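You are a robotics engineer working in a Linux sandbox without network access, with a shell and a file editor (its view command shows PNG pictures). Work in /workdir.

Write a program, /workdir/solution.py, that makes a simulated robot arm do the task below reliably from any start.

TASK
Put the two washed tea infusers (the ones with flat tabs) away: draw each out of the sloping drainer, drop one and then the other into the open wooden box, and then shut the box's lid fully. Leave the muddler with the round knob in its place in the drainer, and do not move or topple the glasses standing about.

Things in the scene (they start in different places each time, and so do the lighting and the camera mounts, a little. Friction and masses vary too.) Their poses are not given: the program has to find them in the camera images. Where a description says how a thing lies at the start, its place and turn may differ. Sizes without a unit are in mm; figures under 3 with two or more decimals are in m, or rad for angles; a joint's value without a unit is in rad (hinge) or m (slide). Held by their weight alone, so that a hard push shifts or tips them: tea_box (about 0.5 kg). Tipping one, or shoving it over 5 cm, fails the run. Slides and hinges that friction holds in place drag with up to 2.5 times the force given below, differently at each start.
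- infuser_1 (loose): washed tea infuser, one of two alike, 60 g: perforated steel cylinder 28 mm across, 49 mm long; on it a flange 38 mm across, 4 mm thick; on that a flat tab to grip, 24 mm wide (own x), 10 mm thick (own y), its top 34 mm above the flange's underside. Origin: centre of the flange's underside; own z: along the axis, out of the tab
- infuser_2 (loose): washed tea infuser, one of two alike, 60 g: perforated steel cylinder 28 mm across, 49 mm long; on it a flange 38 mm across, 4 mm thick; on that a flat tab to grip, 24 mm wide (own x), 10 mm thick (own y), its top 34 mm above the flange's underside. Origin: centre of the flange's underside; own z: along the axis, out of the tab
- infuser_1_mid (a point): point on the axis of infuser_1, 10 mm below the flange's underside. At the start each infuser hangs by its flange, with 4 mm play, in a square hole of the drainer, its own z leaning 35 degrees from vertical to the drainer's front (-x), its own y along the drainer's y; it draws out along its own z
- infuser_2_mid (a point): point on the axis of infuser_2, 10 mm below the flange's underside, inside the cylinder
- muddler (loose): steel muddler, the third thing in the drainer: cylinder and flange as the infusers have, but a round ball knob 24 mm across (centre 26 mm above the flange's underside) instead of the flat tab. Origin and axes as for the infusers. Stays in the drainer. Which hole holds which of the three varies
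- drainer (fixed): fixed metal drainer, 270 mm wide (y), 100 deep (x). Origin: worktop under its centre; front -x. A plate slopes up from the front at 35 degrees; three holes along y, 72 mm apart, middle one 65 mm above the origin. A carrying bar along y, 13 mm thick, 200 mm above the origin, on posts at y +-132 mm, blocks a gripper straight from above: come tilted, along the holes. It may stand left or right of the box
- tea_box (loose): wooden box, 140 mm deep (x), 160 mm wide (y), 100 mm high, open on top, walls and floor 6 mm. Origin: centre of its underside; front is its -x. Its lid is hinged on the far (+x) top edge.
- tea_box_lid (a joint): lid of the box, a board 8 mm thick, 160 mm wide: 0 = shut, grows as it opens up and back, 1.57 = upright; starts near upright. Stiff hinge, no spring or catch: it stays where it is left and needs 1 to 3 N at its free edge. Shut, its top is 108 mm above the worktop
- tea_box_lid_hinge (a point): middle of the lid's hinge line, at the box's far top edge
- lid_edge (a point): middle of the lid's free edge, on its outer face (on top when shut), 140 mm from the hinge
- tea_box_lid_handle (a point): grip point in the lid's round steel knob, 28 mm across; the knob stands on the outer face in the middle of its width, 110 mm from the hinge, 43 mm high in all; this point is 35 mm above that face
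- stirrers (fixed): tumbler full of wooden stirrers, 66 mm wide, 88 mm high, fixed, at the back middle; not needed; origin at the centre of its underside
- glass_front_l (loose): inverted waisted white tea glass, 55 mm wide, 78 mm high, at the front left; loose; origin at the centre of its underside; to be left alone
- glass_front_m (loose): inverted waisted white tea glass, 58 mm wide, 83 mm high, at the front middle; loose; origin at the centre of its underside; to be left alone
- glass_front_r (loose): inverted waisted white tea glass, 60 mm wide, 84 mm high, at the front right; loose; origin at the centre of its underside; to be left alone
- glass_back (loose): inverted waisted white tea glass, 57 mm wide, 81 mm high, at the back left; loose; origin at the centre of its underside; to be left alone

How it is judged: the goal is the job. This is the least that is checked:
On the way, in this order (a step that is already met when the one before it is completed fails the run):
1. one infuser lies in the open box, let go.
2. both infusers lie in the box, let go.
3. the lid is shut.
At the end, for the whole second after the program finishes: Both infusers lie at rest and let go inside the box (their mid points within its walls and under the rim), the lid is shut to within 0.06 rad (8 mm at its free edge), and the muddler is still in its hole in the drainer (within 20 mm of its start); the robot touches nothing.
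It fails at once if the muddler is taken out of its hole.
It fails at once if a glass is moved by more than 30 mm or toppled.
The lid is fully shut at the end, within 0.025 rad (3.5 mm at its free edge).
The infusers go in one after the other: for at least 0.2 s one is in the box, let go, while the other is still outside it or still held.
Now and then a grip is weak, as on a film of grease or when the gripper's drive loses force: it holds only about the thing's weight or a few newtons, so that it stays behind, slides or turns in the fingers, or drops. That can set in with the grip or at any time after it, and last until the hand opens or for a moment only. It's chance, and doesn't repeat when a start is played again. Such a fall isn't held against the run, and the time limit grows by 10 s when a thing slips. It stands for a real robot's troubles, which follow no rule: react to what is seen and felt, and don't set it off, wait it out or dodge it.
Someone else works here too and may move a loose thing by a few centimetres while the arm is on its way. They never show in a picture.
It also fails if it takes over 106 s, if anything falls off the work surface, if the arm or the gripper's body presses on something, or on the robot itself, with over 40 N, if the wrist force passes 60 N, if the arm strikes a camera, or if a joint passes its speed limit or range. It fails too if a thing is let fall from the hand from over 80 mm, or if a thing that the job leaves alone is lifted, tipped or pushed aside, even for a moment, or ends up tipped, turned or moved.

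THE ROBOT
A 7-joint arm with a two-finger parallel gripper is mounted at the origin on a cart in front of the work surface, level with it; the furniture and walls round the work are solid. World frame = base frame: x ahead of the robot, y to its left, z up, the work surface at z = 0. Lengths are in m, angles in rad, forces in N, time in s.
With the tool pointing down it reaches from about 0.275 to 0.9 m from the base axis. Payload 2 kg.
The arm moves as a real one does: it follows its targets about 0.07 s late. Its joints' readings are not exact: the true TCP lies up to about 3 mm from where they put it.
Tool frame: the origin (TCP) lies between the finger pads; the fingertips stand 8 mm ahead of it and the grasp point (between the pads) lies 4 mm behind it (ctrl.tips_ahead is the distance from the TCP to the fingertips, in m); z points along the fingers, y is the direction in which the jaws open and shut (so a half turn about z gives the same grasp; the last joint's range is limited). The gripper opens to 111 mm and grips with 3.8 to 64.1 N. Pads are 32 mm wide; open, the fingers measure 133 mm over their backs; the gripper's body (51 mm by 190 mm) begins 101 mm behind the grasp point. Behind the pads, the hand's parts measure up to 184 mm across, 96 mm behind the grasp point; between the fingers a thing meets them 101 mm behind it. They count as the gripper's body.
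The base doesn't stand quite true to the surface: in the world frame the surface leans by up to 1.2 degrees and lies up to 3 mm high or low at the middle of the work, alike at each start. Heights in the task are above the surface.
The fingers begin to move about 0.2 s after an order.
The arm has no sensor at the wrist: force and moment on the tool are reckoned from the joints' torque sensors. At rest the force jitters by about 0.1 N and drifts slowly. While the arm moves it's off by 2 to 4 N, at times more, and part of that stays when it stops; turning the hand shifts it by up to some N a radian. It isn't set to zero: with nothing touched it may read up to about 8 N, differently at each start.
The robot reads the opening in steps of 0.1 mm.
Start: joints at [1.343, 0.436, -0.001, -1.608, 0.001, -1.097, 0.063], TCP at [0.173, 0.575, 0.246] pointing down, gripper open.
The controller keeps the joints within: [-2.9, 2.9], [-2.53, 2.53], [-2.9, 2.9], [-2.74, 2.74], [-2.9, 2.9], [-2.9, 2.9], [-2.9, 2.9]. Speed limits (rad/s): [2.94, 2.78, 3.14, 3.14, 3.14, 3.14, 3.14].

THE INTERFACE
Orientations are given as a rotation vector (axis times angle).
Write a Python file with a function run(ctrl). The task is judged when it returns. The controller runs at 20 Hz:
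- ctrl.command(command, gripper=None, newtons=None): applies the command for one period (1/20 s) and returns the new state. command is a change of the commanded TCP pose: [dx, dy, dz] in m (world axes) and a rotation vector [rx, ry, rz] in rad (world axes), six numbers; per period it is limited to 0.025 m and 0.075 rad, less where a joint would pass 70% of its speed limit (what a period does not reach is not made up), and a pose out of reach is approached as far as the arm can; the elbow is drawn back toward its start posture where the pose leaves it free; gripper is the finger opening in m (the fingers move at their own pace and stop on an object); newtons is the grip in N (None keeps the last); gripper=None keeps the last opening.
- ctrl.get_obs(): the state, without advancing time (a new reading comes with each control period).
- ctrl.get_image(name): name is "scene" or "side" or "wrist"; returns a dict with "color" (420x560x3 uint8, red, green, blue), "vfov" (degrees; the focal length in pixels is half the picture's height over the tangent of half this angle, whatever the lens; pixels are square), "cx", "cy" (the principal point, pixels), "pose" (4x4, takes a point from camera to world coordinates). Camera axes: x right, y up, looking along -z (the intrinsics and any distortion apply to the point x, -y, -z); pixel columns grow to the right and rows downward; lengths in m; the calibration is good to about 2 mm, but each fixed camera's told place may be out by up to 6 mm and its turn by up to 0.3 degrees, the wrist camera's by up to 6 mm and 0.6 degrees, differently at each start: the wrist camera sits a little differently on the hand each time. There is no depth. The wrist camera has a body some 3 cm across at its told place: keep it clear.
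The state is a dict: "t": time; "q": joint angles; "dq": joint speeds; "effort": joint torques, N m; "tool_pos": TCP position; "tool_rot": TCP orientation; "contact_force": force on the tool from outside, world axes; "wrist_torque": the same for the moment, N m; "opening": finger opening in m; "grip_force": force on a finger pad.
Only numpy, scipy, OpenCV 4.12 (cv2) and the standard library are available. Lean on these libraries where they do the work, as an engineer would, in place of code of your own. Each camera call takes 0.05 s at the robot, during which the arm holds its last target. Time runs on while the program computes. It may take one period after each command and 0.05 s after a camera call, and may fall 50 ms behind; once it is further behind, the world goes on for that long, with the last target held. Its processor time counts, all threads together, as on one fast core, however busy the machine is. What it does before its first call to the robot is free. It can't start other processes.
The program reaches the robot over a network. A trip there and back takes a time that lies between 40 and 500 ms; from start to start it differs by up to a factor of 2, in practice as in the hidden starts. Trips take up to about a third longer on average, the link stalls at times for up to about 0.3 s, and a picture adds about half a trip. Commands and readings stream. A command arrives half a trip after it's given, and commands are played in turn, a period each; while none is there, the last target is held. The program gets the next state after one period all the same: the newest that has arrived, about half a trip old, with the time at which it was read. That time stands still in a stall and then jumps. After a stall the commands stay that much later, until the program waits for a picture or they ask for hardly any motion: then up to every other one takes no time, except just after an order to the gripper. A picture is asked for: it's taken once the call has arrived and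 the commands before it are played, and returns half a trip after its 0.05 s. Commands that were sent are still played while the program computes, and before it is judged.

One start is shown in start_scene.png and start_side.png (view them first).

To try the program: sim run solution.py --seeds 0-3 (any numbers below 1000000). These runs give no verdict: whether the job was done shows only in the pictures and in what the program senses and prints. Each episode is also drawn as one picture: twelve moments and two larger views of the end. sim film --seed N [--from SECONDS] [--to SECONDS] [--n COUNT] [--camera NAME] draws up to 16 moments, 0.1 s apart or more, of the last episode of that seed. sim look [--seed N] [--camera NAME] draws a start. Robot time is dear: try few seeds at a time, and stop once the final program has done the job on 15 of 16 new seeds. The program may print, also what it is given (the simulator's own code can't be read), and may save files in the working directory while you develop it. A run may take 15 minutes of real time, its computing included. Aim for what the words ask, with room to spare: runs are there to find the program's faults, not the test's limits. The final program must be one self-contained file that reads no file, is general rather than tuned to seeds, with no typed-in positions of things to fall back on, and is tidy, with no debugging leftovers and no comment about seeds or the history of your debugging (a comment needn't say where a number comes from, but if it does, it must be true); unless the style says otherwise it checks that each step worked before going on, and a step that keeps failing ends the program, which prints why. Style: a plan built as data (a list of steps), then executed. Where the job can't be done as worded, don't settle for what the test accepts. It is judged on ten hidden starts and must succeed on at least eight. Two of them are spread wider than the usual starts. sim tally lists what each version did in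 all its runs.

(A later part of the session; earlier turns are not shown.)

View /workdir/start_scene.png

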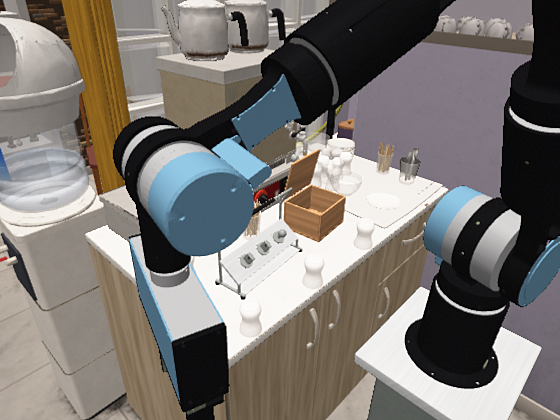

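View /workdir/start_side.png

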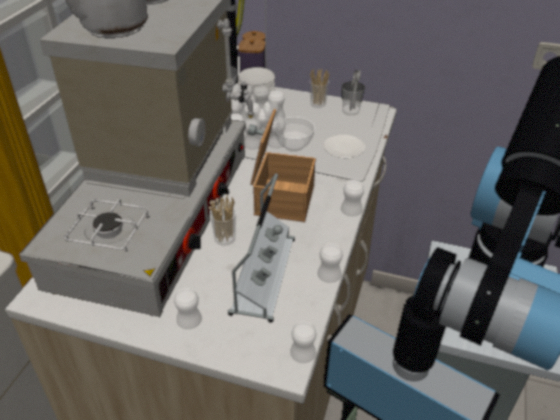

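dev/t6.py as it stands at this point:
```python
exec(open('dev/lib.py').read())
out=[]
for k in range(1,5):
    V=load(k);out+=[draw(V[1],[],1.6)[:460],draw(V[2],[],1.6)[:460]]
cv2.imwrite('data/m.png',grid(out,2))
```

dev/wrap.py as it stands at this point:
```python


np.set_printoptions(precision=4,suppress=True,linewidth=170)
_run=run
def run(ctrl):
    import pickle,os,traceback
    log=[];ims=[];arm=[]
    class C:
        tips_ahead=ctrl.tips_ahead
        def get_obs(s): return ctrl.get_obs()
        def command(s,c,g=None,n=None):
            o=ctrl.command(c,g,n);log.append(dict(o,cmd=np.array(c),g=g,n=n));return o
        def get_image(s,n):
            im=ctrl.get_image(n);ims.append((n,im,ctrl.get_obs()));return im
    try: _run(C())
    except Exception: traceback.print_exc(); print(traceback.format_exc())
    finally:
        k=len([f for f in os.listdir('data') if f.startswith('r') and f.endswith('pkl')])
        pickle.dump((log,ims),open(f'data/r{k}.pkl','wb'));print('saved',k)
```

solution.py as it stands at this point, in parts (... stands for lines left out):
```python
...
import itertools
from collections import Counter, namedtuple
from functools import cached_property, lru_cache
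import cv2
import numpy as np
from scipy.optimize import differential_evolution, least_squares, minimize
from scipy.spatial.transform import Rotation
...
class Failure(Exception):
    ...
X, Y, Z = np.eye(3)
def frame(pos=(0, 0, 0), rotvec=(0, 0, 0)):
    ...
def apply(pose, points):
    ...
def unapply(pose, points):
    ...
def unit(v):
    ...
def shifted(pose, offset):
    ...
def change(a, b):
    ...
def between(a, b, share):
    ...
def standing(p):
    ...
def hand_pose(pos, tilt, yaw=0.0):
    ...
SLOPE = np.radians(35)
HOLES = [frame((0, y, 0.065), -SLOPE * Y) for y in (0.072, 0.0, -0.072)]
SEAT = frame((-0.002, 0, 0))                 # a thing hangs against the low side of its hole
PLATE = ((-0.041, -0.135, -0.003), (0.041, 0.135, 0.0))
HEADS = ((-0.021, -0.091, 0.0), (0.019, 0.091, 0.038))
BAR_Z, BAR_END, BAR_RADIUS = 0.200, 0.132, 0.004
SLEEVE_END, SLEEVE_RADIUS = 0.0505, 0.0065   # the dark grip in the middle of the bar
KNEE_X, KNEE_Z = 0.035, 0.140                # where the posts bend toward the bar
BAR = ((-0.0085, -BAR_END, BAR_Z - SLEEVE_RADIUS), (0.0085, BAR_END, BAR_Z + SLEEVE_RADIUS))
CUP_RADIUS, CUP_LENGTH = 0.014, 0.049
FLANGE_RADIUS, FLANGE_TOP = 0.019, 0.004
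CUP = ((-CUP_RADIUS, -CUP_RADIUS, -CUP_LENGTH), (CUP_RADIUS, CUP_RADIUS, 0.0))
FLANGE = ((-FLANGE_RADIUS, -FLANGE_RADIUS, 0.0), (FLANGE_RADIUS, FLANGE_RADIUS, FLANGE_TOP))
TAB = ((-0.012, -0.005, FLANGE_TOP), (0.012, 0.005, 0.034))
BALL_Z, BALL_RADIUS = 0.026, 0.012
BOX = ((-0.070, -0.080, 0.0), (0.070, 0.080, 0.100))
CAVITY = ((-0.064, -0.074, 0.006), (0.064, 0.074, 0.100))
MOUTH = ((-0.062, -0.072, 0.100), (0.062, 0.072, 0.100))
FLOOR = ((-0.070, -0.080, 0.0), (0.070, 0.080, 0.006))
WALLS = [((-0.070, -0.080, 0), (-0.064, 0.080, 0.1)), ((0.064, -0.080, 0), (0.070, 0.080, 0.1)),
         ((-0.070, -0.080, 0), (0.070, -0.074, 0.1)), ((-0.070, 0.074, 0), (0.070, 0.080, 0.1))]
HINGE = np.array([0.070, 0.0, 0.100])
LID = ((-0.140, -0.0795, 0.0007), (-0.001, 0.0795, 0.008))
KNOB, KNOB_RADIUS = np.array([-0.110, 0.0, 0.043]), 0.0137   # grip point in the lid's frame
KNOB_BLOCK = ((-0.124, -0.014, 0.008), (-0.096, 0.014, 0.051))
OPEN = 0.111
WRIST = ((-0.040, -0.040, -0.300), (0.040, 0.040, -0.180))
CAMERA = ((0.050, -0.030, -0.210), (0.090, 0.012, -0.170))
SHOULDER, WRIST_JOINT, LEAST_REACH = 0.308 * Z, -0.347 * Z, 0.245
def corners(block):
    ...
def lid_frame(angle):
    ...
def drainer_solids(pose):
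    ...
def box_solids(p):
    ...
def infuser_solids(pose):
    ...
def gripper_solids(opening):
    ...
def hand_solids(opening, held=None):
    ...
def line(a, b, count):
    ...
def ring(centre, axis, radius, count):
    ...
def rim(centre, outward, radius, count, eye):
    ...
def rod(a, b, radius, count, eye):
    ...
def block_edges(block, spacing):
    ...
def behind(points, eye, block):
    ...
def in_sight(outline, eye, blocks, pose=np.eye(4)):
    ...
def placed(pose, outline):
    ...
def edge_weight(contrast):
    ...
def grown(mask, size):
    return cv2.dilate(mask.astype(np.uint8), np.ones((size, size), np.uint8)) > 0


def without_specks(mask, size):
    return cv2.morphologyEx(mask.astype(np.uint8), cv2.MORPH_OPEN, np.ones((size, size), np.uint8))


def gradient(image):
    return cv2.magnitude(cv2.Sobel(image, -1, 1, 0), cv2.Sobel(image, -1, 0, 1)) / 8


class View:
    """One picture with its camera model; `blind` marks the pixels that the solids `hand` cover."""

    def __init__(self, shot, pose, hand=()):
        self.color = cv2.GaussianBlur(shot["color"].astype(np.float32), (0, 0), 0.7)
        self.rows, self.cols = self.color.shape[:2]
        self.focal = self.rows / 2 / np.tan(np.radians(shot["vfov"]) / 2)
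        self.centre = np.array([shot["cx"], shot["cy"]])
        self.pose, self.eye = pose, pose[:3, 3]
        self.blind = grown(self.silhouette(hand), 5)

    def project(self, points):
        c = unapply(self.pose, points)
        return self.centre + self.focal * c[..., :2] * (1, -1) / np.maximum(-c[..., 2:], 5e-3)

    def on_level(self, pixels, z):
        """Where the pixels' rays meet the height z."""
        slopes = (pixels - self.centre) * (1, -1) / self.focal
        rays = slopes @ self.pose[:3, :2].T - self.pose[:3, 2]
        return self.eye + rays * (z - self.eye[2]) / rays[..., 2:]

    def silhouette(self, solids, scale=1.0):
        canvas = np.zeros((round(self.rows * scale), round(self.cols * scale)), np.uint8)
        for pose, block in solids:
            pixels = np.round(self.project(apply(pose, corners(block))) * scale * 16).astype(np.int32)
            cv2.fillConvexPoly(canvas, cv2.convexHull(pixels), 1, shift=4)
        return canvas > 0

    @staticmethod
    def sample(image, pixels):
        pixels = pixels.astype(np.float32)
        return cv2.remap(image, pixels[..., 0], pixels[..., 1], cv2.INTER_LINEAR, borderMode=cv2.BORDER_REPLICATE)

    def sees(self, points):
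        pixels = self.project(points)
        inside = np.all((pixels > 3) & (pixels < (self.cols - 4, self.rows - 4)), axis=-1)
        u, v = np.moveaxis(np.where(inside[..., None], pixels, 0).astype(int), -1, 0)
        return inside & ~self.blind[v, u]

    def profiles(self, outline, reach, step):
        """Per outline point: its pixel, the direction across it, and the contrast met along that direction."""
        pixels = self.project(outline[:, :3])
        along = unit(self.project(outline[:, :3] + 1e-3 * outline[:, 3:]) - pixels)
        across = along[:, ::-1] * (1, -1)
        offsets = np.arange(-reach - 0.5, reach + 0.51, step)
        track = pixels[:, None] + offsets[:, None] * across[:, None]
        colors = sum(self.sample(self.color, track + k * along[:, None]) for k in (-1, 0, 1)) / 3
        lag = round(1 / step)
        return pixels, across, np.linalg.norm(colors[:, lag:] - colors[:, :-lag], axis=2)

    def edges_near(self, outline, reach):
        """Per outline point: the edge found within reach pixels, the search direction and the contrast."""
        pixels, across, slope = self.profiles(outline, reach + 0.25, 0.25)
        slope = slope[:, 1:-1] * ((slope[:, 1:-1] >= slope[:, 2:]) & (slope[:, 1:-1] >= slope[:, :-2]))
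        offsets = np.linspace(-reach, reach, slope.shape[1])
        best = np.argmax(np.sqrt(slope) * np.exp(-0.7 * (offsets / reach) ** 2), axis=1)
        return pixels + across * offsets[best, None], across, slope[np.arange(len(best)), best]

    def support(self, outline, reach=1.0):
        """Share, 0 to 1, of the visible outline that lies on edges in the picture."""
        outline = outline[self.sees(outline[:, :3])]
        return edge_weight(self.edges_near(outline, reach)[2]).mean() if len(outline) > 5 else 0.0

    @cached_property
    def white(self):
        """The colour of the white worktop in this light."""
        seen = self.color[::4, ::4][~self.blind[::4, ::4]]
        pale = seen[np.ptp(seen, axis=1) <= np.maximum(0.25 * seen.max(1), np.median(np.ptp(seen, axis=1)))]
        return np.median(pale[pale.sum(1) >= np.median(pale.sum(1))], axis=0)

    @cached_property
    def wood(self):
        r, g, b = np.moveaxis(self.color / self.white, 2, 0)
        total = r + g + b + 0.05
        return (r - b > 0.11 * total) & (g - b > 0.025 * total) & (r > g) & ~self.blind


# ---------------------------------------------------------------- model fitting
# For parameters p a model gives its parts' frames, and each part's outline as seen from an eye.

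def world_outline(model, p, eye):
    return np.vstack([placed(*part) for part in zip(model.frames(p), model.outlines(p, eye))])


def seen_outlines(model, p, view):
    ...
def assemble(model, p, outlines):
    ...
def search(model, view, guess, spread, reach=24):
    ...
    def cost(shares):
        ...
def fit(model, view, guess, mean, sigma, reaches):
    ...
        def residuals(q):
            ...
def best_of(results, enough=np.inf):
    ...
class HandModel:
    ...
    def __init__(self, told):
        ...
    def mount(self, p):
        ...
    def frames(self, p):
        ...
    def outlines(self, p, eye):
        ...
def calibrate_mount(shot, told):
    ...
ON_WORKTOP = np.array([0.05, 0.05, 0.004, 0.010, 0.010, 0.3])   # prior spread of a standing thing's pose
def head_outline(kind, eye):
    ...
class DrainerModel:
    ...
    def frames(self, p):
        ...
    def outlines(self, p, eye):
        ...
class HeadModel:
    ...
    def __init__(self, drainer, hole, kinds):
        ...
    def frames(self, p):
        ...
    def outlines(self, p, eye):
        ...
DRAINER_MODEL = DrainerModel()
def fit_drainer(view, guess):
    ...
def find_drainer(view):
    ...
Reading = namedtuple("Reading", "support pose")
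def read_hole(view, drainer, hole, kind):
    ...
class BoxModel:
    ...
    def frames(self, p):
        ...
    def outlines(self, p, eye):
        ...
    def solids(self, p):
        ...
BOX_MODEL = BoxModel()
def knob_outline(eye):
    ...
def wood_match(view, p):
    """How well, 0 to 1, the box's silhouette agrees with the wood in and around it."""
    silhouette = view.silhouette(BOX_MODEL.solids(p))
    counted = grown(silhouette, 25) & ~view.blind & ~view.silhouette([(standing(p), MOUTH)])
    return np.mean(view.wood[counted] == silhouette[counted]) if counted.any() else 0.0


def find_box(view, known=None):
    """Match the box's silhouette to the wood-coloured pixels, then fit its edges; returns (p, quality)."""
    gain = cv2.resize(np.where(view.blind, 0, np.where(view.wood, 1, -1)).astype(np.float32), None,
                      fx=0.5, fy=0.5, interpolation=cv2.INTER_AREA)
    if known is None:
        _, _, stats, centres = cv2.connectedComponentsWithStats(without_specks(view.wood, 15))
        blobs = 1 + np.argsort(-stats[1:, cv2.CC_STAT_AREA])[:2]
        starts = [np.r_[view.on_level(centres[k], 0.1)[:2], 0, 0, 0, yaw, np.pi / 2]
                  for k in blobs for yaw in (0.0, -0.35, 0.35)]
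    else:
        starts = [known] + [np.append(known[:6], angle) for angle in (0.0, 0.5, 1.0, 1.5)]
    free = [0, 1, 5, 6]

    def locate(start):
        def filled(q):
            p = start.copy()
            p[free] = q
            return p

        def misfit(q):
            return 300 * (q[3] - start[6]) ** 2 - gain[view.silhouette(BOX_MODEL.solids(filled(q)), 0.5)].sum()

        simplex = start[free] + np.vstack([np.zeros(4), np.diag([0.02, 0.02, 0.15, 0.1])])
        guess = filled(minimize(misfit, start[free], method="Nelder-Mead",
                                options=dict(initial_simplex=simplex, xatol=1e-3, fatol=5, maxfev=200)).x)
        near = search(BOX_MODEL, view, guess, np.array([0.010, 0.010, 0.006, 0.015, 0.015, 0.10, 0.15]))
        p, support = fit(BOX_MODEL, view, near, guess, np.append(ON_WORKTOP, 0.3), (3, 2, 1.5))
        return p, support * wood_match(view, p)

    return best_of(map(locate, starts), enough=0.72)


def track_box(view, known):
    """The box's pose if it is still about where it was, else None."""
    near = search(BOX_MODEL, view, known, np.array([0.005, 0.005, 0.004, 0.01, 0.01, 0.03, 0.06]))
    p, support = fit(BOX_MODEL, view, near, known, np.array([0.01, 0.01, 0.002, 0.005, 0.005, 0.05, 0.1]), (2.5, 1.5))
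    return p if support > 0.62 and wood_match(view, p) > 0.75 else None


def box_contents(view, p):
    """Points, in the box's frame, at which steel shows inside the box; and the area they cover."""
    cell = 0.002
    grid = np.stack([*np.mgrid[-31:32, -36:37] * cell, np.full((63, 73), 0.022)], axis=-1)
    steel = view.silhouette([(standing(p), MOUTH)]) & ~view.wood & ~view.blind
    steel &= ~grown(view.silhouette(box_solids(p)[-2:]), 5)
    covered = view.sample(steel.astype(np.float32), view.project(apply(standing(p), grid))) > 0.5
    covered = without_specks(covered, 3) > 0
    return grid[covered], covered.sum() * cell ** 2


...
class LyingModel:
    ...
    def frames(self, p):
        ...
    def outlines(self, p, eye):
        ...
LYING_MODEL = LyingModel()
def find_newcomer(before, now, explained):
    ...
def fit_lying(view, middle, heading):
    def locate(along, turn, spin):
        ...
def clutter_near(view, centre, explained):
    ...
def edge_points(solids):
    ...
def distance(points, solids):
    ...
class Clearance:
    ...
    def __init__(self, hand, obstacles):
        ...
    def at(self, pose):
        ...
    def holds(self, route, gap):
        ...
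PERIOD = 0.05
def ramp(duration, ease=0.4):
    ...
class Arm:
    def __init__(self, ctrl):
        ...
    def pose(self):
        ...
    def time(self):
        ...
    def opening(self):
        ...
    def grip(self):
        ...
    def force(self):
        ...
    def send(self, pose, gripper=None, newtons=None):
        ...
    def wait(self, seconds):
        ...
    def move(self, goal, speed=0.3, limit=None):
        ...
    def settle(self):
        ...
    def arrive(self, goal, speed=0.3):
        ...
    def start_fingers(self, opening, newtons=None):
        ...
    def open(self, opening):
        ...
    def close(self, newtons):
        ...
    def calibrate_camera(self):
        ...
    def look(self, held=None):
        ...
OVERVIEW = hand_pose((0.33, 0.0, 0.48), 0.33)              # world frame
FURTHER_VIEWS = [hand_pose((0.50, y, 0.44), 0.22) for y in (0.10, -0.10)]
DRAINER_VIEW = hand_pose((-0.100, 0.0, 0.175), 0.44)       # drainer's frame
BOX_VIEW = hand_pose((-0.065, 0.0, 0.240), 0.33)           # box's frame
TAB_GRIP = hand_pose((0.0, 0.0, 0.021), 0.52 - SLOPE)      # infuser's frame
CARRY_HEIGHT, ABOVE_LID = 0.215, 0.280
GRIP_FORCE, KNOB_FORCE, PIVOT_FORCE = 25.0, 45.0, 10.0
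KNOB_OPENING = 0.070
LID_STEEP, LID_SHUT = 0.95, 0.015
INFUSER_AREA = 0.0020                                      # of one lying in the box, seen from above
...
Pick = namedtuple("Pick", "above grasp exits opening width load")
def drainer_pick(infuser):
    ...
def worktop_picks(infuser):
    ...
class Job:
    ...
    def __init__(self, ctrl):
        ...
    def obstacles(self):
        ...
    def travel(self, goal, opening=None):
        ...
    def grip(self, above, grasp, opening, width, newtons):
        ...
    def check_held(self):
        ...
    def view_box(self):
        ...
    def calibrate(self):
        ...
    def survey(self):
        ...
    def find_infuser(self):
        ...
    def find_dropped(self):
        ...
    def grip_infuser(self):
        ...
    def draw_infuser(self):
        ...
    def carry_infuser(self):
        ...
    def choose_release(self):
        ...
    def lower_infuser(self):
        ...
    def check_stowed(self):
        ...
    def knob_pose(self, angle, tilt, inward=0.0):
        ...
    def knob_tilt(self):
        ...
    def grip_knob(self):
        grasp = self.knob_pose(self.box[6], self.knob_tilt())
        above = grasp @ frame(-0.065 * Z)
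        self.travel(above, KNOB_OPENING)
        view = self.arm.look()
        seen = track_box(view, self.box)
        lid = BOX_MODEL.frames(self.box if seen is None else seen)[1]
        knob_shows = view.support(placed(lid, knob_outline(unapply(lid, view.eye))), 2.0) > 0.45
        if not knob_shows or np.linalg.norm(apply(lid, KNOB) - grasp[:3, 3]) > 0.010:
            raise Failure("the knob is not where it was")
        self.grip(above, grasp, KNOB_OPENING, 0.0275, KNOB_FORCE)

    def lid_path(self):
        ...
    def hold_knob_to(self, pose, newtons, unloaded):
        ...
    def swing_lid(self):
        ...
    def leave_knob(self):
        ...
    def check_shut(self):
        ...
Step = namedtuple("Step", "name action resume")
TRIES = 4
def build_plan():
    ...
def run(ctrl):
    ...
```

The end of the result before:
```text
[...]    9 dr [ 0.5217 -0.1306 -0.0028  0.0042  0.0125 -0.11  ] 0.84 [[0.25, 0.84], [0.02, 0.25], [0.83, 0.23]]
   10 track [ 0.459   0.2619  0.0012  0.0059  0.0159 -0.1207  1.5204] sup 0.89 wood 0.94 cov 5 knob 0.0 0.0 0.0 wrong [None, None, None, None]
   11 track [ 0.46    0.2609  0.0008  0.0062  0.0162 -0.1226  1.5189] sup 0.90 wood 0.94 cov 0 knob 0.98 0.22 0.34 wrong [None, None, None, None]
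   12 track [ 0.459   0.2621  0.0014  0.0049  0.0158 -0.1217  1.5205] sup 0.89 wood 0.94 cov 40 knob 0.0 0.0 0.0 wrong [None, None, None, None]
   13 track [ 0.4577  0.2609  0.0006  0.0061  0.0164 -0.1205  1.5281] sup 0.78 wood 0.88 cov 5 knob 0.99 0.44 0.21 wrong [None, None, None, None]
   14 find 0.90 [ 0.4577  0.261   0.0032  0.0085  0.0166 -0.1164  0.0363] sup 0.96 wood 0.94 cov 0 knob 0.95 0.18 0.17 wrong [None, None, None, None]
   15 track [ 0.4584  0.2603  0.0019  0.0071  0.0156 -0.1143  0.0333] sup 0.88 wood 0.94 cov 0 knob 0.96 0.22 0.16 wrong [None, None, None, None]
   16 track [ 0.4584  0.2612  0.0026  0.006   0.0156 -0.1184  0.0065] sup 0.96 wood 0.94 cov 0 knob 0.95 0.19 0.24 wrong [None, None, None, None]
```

```bash
cd /workdir; cat > dev/t8.py <<'E'
exec(open('dev/lib.py').read())
out=[]
for k,i in (2,1),(2,5),(0,1):
    v=load(k)[i];b,q=find_box(v);print(v.white,b,q)
    r,g,bb=np.moveaxis(v.color/v.white,2,0);t=r+g+bb+.05
    out+=[draw(v,[world_outline(BOX_MODEL,b,v.eye)],1),np.dstack([v.wood*255]*3).astype('u1'),cv2.applyColorMap(np.clip((r-bb)/t*700,0,255).astype('u1'),cv2.COLORMAP_JET)]
cv2.imwrite('data/m.png',grid(out,3))
E
python3 dev/t8.py
```

View /workdir/data/m.png

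```text
[201.552  202.1079 189.0884] [ 0.5527 -0.1953 -0.0025 -0.0013  0.     -0.0234  1.3877] 0.4473734081933038
[204.5693 205.4023 192.0419] [ 0.5453 -0.1974 -0.0031  0.0053  0.0104 -0.0152  1.421 ] 0.8085355183989755
[172.1964 173.3436 170.6263] [0.5283 0.2574 0.0004 0.0141 0.0099 0.0844 1.4686] 0.7897429960326031
```

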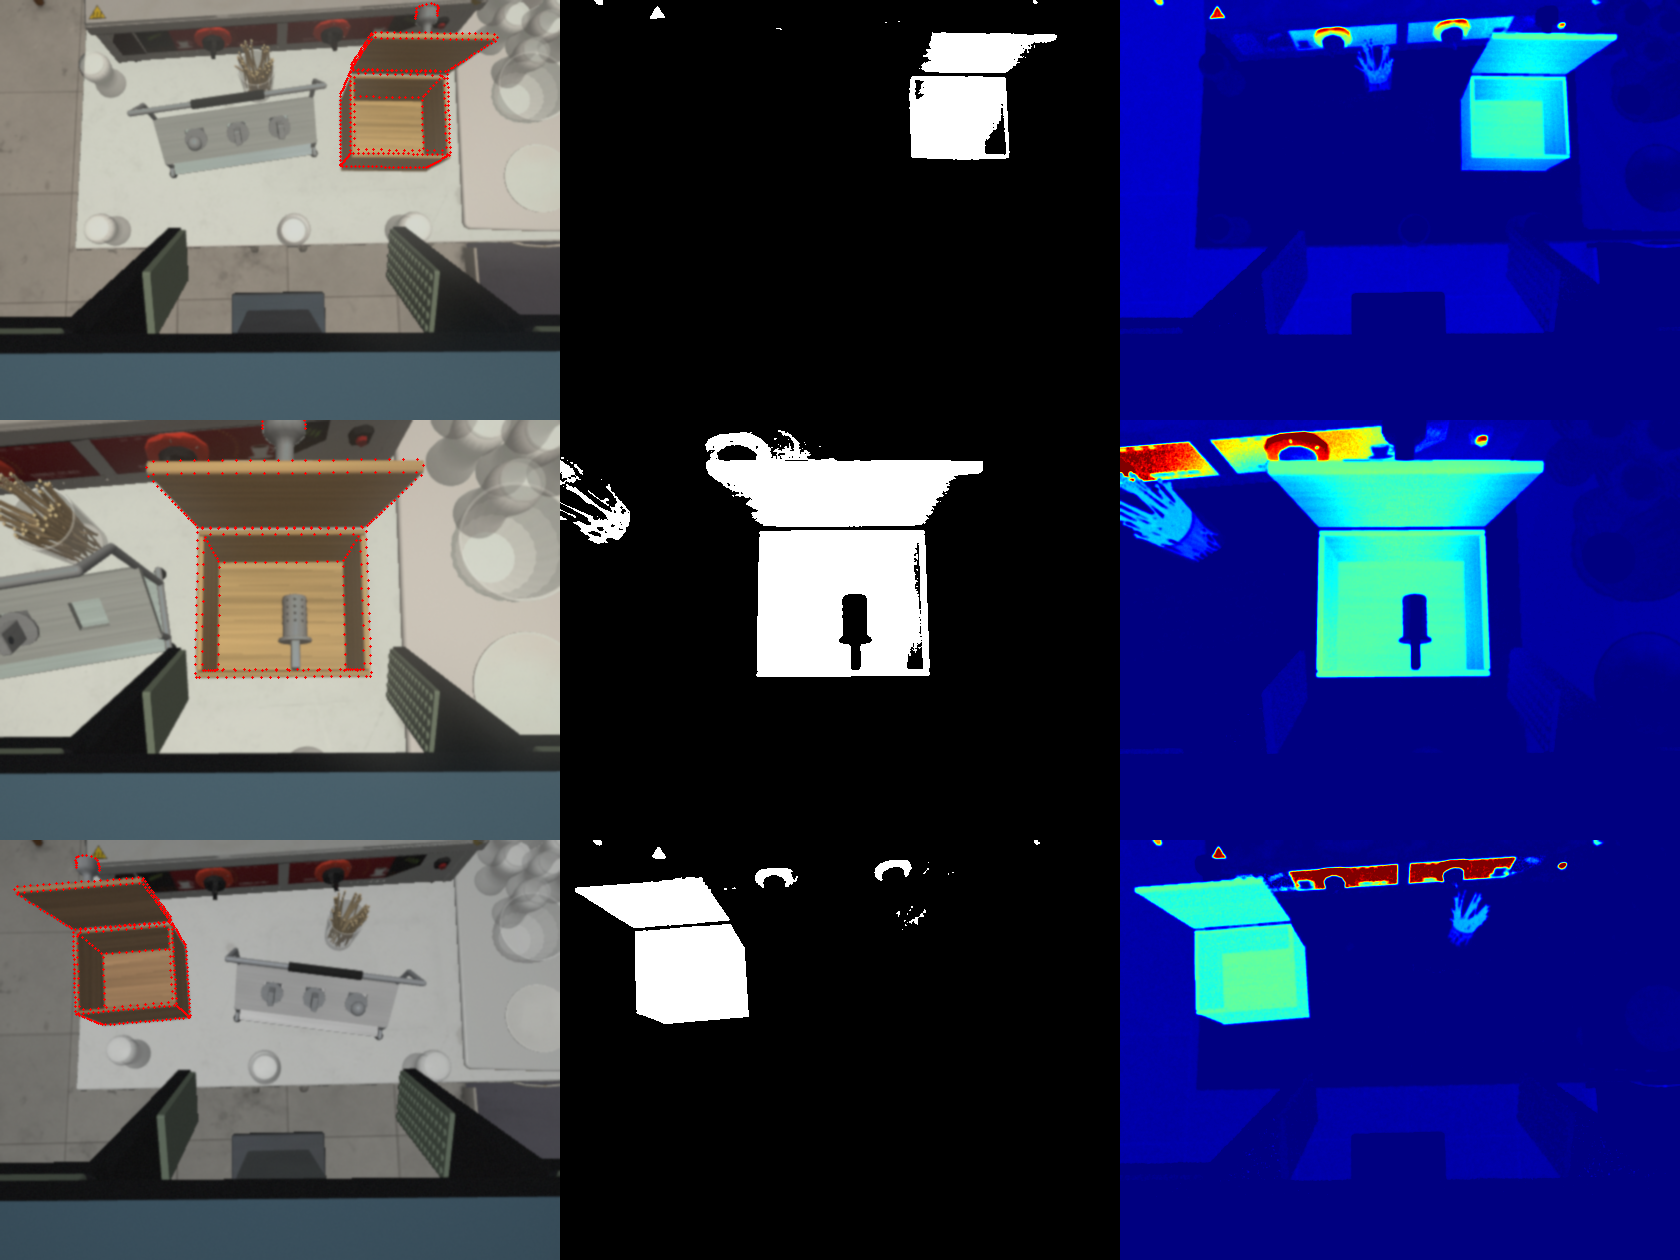

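```bash
cd /workdir; python3 - <<'E'
s=open('solution.py').read()
a=s.index("    @cached_property\n    def wood(self)");b=s.index("# ---------------------------------------------------------------- model fitting")
s=s[:a]+'''    @cached_property
    def wood(self):
        """Per pixel, how much it has the colour of wood: from -1 (not at all) to 1, and 0 where blind."""
        r, g, b = np.moveaxis(self.color / self.white, 2, 0)
        warmth = (r - b) / (r + g + b + 0.05) * ((g - b > 0.2 * (r - b)) & (r > g))
        return np.where(self.blind, 0, np.clip((warmth - 0.07) / 0.05, -1, 1)).astype(np.float32)


'''+s[b:]
s=s.replace("np.mean(view.wood[counted] == silhouette[counted])","np.mean((view.wood[counted] > 0) == silhouette[counted])")
s=s.replace('''    gain = cv2.resize(np.where(view.blind, 0, np.where(view.wood, 1, -1)).astype(np.float32), None,
                      fx=0.5, fy=0.5, interpolation=cv2.INTER_AREA)
''','''    gain = cv2.resize(view.wood, None, fx=0.5, fy=0.5, interpolation=cv2.INTER_AREA)
''').replace("without_specks(view.wood, 15)","without_specks(view.wood > 0.9, 15)").replace("& ~view.wood & ~view.blind","& (view.wood < -0.3)")
s=s.replace("support > 0.62 and wood_match","support > 0.68 and wood_match").replace("2.0) > 0.45","2.0) > 0.6")
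open('solution.py','w').write(s)
E
cat > dev/t9.py <<'E'
exec(open('dev/lib.py').read())
import copy
rng=np.random.default_rng(int(sys.argv[1]))
def aug(v,par):
    w=copy.copy(v);w.__dict__.pop('white',None);w.__dict__.pop('wood',None)
    yy,xx=np.mgrid[:420,:560];c,s,a,tint=par
    h=a*np.exp(-((xx-c[0])**2+(yy-c[1])**2)/2/s**2)[...,None]
    x=v.color*tint;x=x*(1-h)+h*np.percentile(x.reshape(-1,3),85,axis=0)
    w.color=np.clip(x+cv2.GaussianBlur(rng.normal(0,3,x.shape),(0,0),.7),0,255).astype('f4');return w
for k in sys.argv[2:]:
  V=load(k);d0,_=find_drainer(V[1]);b0,_=find_box(V[1])
  for n in range(6):
    par=(rng.uniform([100,50],[460,250]),rng.uniform(60,160),rng.uniform(.1,.35),rng.uniform(.88,1.12,3)*rng.uniform(.65,1.2))
    v=aug(V[1],par);d,qd=find_drainer(v);b,q=find_box(v)
    v=aug(V[2],par);d2,s=fit_drainer(v,d);H=[[round(float(read_hole(v,standing(d2),h,kk).support),2) for kk in('tab','ball')] for h in HOLES]
    v=aug(V[3],par);t=track_box(v,b) if b is not None else None;tr=t is not None
    if t is None:t,_=find_box(v,b)
    j=8 if k=='4' else 5;v=aug(V[j],par);t2,q2=find_box(v,t)
    print(k,'a%.2f'%par[2],'dr %.1f %.2f box %.1f %.2f close %.2f'%(np.linalg.norm((d-d0)[:2])*1e3,qd,np.linalg.norm((b-b0)[:2])*1e3,q,s),H,tr,'%.2f cov %.0f'%(q2,box_contents(v,t2)[1]*1e4))
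E
for k in 0 1 2 3 4; do python3 dev/t9.py $k $k > data/o$k.txt & done; wait; cat data/o?.txt
```

```text
0 a0.10 dr 0.1 0.93 box 0.0 0.81 close 0.90 [[0.71, 0.32], [0.82, 0.3], [0.37, 0.9]] True 0.86 cov 18
0 a0.34 dr 0.0 0.91 box 0.1 0.82 close 0.88 [[0.71, 0.29], [0.77, 0.28], [0.38, 0.88]] True 0.84 cov 20
0 a0.14 dr 0.2 0.87 box 0.2 0.75 close 0.81 [[0.64, 0.25], [0.69, 0.21], [0.31, 0.82]] True 0.83 cov 18
0 a0.20 dr 0.1 0.92 box 0.1 0.78 close 0.87 [[0.66, 0.26], [0.77, 0.27], [0.36, 0.87]] True 0.84 cov 18
0 a0.33 dr 0.0 0.88 box 0.1 0.79 close 0.82 [[0.69, 0.27], [0.71, 0.25], [0.26, 0.75]] True 0.82 cov 19
0 a0.25 dr 0.1 0.91 box 0.1 0.80 close 0.87 [[0.66, 0.28], [0.79, 0.28], [0.35, 0.86]] True 0.84 cov 18
1 a0.34 dr 0.0 0.81 box 0.1 0.81 close 0.76 [[0.25, 0.82], [0.79, 0.27], [0.84, 0.29]] True 0.86 cov 19
2 a0.12 dr 0.2 0.80 box 0.1 0.75 close 0.79 [[0.21, 0.68], [0.63, 0.21], [0.6, 0.22]] True 0.84 cov 17
2 a0.32 dr 0.1 0.88 box 0.0 0.75 close 0.85 [[0.29, 0.79], [0.77, 0.27], [0.63, 0.2]] True 0.87 cov 17
2 a0.16 dr 0.0 0.85 box 0.2 0.77 close 0.80 [[0.28, 0.7], [0.66, 0.24], [0.62, 0.19]] True 0.85 cov 18
4 a0.12 dr 0.1 0.83 box 0.2 0.82 close 0.85 [[0.29, 0.81], [0.77, 0.28], [0.8, 0.26]] True 0.86 cov 17
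Traceback (most recent call last):
  File "/workdir/dev/t9.py", line 19, in <module>
    print(k,'a%.2f'%par[2],'dr %.1f %.2f box %.1f %.2f close %.2f'%(np.linalg.norm((d-d0)[:2])*1e3,qd,np.linalg.norm((b-b0)[:2])*1e3,q,s),H,tr,'%.2f cov %.0f'%(q2,box_contents(v,t2)[1]*1e4))
                                                                                                                      ~^~~
TypeError: unsupported operand type(s) for -: 'NoneType' and 'float'
Traceback (most recent call last):
  File "/workdir/dev/t9.py", line 19, in <module>
    print(k,'a%.2f'%par[2],'dr %.1f %.2f box %.1f %.2f close %.2f'%(np.linalg.norm((d-d0)[:2])*1e3,qd,np.linalg.norm((b-b0)[:2])*1e3,q,s),H,tr,'%.2f cov %.0f'%(q2,box_contents(v,t2)[1]*1e4))
                                                                                                                      ~^~~
TypeError: unsupported operand type(s) for -: 'NoneType' and 'float'
Traceback (most recent call last):
  File "/workdir/dev/t9.py", line 19, in <module>
    print(k,'a%.2f'%par[2],'dr %.1f %.2f box %.1f %.2f close %.2f'%(np.linalg.norm((d-d0)[:2])*1e3,qd,np.linalg.norm((b-b0)[:2])*1e3,q,s),H,tr,'%.2f cov %.0f'%(q2,box_contents(v,t2)[1]*1e4))
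                                                                                                                      ~^~~
TypeError: unsupported operand type(s) for -: 'NoneType' and 'float'
Traceback (most recent call last):
  File "/workdir/dev/t9.py", line 19, in <module>
    print(k,'a%.2f'%par[2],'dr %.1f %.2f box %.1f %.2f close %.2f'%(np.linalg.norm((d-d0)[:2])*1e3,qd,np.linalg.norm((b-b0)[:2])*1e3,q,s),H,tr,'%.2f cov %.0f'%(q2,box_contents(v,t2)[1]*1e4))
                                                                                                                      ~^~~
TypeError: unsupported operand type(s) for -: 'NoneType' and 'float'
```

```bash
cd /workdir; python3 - <<'E'
s=open('solution.py').read()
a=s.index("        pale = seen[");b=s.index("    @cached_property\n    def wood(self)")
s=s[:a]+'''        return np.median(seen[seen[:, 2] >= np.percentile(seen[:, 2], 80)], axis=0)

'''+s[b:]
a=s.index("        _, _, stats, centres = cv2");b=s.index("    else:\n        starts = [known]")
s=s[:a]+'''        starts = [np.r_[view.on_level(centre, 0.1)[:2], 0, 0, 0, yaw, np.pi / 2] for level in (0.9, 0.0)
                  for centre in largest_blobs(without_specks(view.wood > level, 15), 2) for yaw in (0.0, -0.35, 0.35)]
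'''+s[b:]
s=s.replace("def gradient(image)",'''def largest_blobs(mask, count):
    _, _, stats, centres = cv2.connectedComponentsWithStats(mask)
    return centres[1:][np.argsort(-stats[1:, cv2.CC_STAT_AREA])[:count]]


def gradient(image)''')
open('solution.py','w').write(s)
E
sed -i 's/^    v=aug(V\[1\],par);\(.*\)$/    v=aug(V[1],par);\1\n    if b is None or q<.6: print("BAD",par,v.white,q);cv2.imwrite(f"data\/bad{k}.png",np.hstack([draw(v,[],1),np.dstack([v.wood*127+127]*3).astype("u1")]));continue/' dev/t9.py
for k in 0 1 2 3 4; do python3 dev/t9.py $k $k > data/o$k.txt & done; wait; cat data/o?.txt
```

```text
0 a0.10 dr 0.1 0.93 box 0.0 0.81 close 0.90 [[0.71, 0.32], [0.82, 0.3], [0.37, 0.9]] True 0.86 cov 18
0 a0.34 dr 0.0 0.91 box 0.0 0.81 close 0.88 [[0.71, 0.29], [0.77, 0.28], [0.38, 0.88]] True 0.85 cov 20
0 a0.14 dr 0.2 0.87 box 0.2 0.76 close 0.81 [[0.64, 0.25], [0.69, 0.21], [0.31, 0.82]] True 0.84 cov 18
0 a0.20 dr 0.1 0.92 box 0.1 0.78 close 0.87 [[0.66, 0.26], [0.77, 0.27], [0.36, 0.87]] True 0.84 cov 18
0 a0.33 dr 0.0 0.88 box 0.0 0.78 close 0.82 [[0.69, 0.27], [0.71, 0.25], [0.26, 0.75]] True 0.82 cov 19
0 a0.25 dr 0.1 0.91 box 0.0 0.81 close 0.87 [[0.66, 0.28], [0.79, 0.28], [0.35, 0.86]] True 0.84 cov 18
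1 a0.34 dr 0.0 0.81 box 0.0 0.81 close 0.76 [[0.25, 0.82], [0.79, 0.27], [0.84, 0.29]] True 0.86 cov 19
1 a0.29 dr 0.1 0.82 box 0.1 0.77 close 0.75 [[0.22, 0.79], [0.78, 0.28], [0.82, 0.36]] True 0.86 cov 19
1 a0.34 dr 0.4 0.80 box 0.1 0.81 close 0.76 [[0.27, 0.81], [0.75, 0.26], [0.8, 0.3]] True 0.72 cov 19
1 a0.30 dr 0.2 0.80 box 0.1 0.72 close 0.74 [[0.22, 0.78], [0.78, 0.25], [0.82, 0.32]] True 0.86 cov 19
1 a0.33 dr 0.1 0.81 box 0.0 0.83 close 0.77 [[0.26, 0.86], [0.83, 0.3], [0.81, 0.3]] True 0.82 cov 19
1 a0.30 dr 0.6 0.76 box 0.1 0.76 close 0.74 [[0.24, 0.78], [0.74, 0.27], [0.81, 0.27]] True 0.77 cov 19
2 a0.12 dr 0.2 0.80 box 0.0 0.76 close 0.79 [[0.21, 0.68], [0.63, 0.21], [0.6, 0.22]] True 0.84 cov 17
2 a0.32 dr 0.1 0.88 box 0.1 0.75 close 0.85 [[0.29, 0.79], [0.77, 0.27], [0.63, 0.2]] True 0.87 cov 17
2 a0.16 dr 0.0 0.85 box 0.1 0.76 close 0.80 [[0.28, 0.7], [0.66, 0.24], [0.62, 0.19]] True 0.86 cov 18
BAD (array([348.1988,  50.9926]), 107.98171340699446, 0.3454613078363349, array([0.8864, 0.8477, 0.8842])) [181.7581 174.5365 170.5786] 0.5512814047072859
2 a0.20 dr 0.0 0.84 box 0.1 0.76 close 0.80 [[0.26, 0.71], [0.67, 0.22], [0.64, 0.23]] True 0.85 cov 18
2 a0.15 dr 0.1 0.81 box 0.0 0.78 close 0.79 [[0.25, 0.7], [0.61, 0.22], [0.63, 0.21]] True 0.86 cov 17
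3 a0.25 dr 0.1 0.75 box 0.2 0.75 close 0.75 [[0.58, 0.26], [0.58, 0.19], [0.28, 0.78]] True 0.85 cov 17
3 a0.18 dr 0.1 0.80 box 0.0 0.82 close 0.81 [[0.62, 0.37], [0.69, 0.25], [0.34, 0.85]] True 0.87 cov 17
3 a0.22 dr 0.2 0.78 box 0.0 0.82 close 0.78 [[0.62, 0.28], [0.57, 0.2], [0.29, 0.8]] True 0.87 cov 17
3 a0.13 dr 0.1 0.80 box 0.1 0.84 close 0.78 [[0.65, 0.32], [0.66, 0.21], [0.33, 0.78]] True 0.87 cov 18
3 a0.20 dr 0.1 0.81 box 0.1 0.84 close 0.81 [[0.64, 0.35], [0.72, 0.28], [0.32, 0.82]] True 0.86 cov 17
3 a0.11 dr 0.1 0.83 box 0.0 0.86 close 0.83 [[0.68, 0.35], [0.74, 0.4], [0.38, 0.87]] True 0.91 cov 17
4 a0.12 dr 0.1 0.83 box 0.3 0.83 close 0.85 [[0.29, 0.81], [0.77, 0.28], [0.8, 0.26]] True 0.86 cov 17
4 a0.31 dr 0.2 0.87 box 0.3 0.71 close 0.86 [[0.26, 0.8], [0.81, 0.27], [0.85, 0.35]] True 0.83 cov 18
4 a0.19 dr 0.1 0.85 box 0.2 0.84 close 0.88 [[0.29, 0.84], [0.82, 0.28], [0.79, 0.3]] True 0.86 cov 18
4 a0.15 dr 0.2 0.83 box 0.3 0.82 close 0.84 [[0.24, 0.79], [0.74, 0.26], [0.81, 0.27]] True 0.84 cov 17
4 a0.18 dr 0.0 0.88 box 0.1 0.84 close 0.91 [[0.3, 0.85], [0.83, 0.3], [0.85, 0.33]] True 0.85 cov 18
4 a0.15 dr 0.1 0.83 box 0.2 0.83 close 0.85 [[0.28, 0.82], [0.78, 0.3], [0.77, 0.28]] True 0.84 cov 17
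```

```bash
cd /workdir; python3 - <<'E'
s=open('dev/wrap.py').read()
s=s.replace("    log=[];ims=[];arm=[]\n","""    log=[];ims=[];cnt=[None]
    od=Job.draw_infuser
    def dr(job):
        if cnt[0] is None and DROP: cnt[0]=DROP
        od(job)
    Job.draw_infuser=dr
""").replace("            o=ctrl.command(c,g,n)","""            if cnt[0] is not None:
                cnt[0]-=1
                if cnt[0]==0: g=0.016
                if cnt[0]==-7: g=0.0
            o=ctrl.command(c,g,n)""")
open('dev/wrap.py','w').write(s)
E
mk(){ (cat solution.py; echo "DROP=$1"; cat dev/wrap.py) > dev/try$1.py; }; mk 34; mk 52;  sim run dev/try34.py --seeds 3; sim run dev/try52.py --seeds 4
```

```text
seed 3: ran (92.54 s, 9.22 s of it while the program computed)
  peaks (forces smoothed over 0.04 s; joint_speed as a share of its limit): {'wrist_N': 52.57, 'joint_speed': 0.76}; upsets: ['tea_box was moved 25 mm at 7.8 s']
  printed:
      0.0 s  calibrate the wrist camera
      0.1 s  survey the worktop
             drainer at [0.478 0.07 ], box at [ 0.502 -0.191]
      3.6 s  find the first infuser
     10.4 s  grip the first infuser
     12.5 s  draw out the first infuser
     14.5 s  carry the first infuser
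             failed: there is no clear way for the hand
     14.5 s  see the first infuser in the box
             failed: there is no clear way for the hand
     14.5 s  find the first infuser
     20.1 s  grip the first infuser
     22.1 s  draw out the first infuser
     24.2 s  carry the first infuser
             failed: there is no clear way for the hand
     24.2 s  see the first infuser in the box
             failed: there is no clear way for the hand
     24.2 s  find the first infuser
             a dropped infuser lies at [0.361 0.075]
     36.4 s  grip the first infuser
     39.2 s  draw out the first infuser
     41.3 s  carry the first infuser
     44.8 s  lower the first infuser
     49.9 s  see the first infuser in the box
             steel covers 21 cm2 of the box's floor
     52.2 s  find the second infuser
             failed: the dropped infuser does not lie flat in plain sight
     59.8 s  find the second infuser
             failed: the dropped infuser does not lie flat in plain sight
     72.0 s  find the second infuser
             failed: the dropped infuser does not lie flat in plain sight
     81.7 s  find the second infuser
             failed: the dropped infuser does not lie flat in plain sight
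    Stopped: could not find the second infuser in 4 tries: the dropped infuser does not lie flat in plain sight
    saved 5
seed 3 drawn, picture: /workdir/pics/film_9_3.png
1 run
seed 4: ran (51.92 s, 1.66 s of it while the program computed)
  peaks (forces smoothed over 0.04 s; joint_speed as a share of its limit): {'wrist_N': 18.43, 'joint_speed': 0.51}
  printed:
      0.0 s  calibrate the wrist camera
      0.1 s  survey the worktop
             drainer at [ 0.529 -0.073], box at [0.518 0.18 ]
      4.2 s  find the first infuser
      9.4 s  grip the first infuser
     11.5 s  draw out the first infuser
     13.5 s  carry the first infuser
     15.2 s  lower the first infuser
             failed: the infuser slipped from the fingers
     16.8 s  carry the first infuser
             failed: the infuser slipped from the fingers
     16.8 s  see the first infuser in the box
             steel covers 21 cm2 of the box's floor
     18.5 s  find the second infuser
     22.7 s  grip the second infuser
     24.8 s  draw out the second infuser
     26.9 s  carry the second infuser
     29.1 s  lower the second infuser
     34.4 s  see the second infuser in the box
             steel covers 43 cm2 of the box's floor
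     36.1 s  grip the knob
     41.7 s  swing the lid
     48.0 s  see the lid shut
             lid at -0.003 rad, box at [0.522 0.177]
     50.4 s  done
    saved 6
seed 4 drawn, picture: /workdir/pics/film_10_4.png
1 run
```

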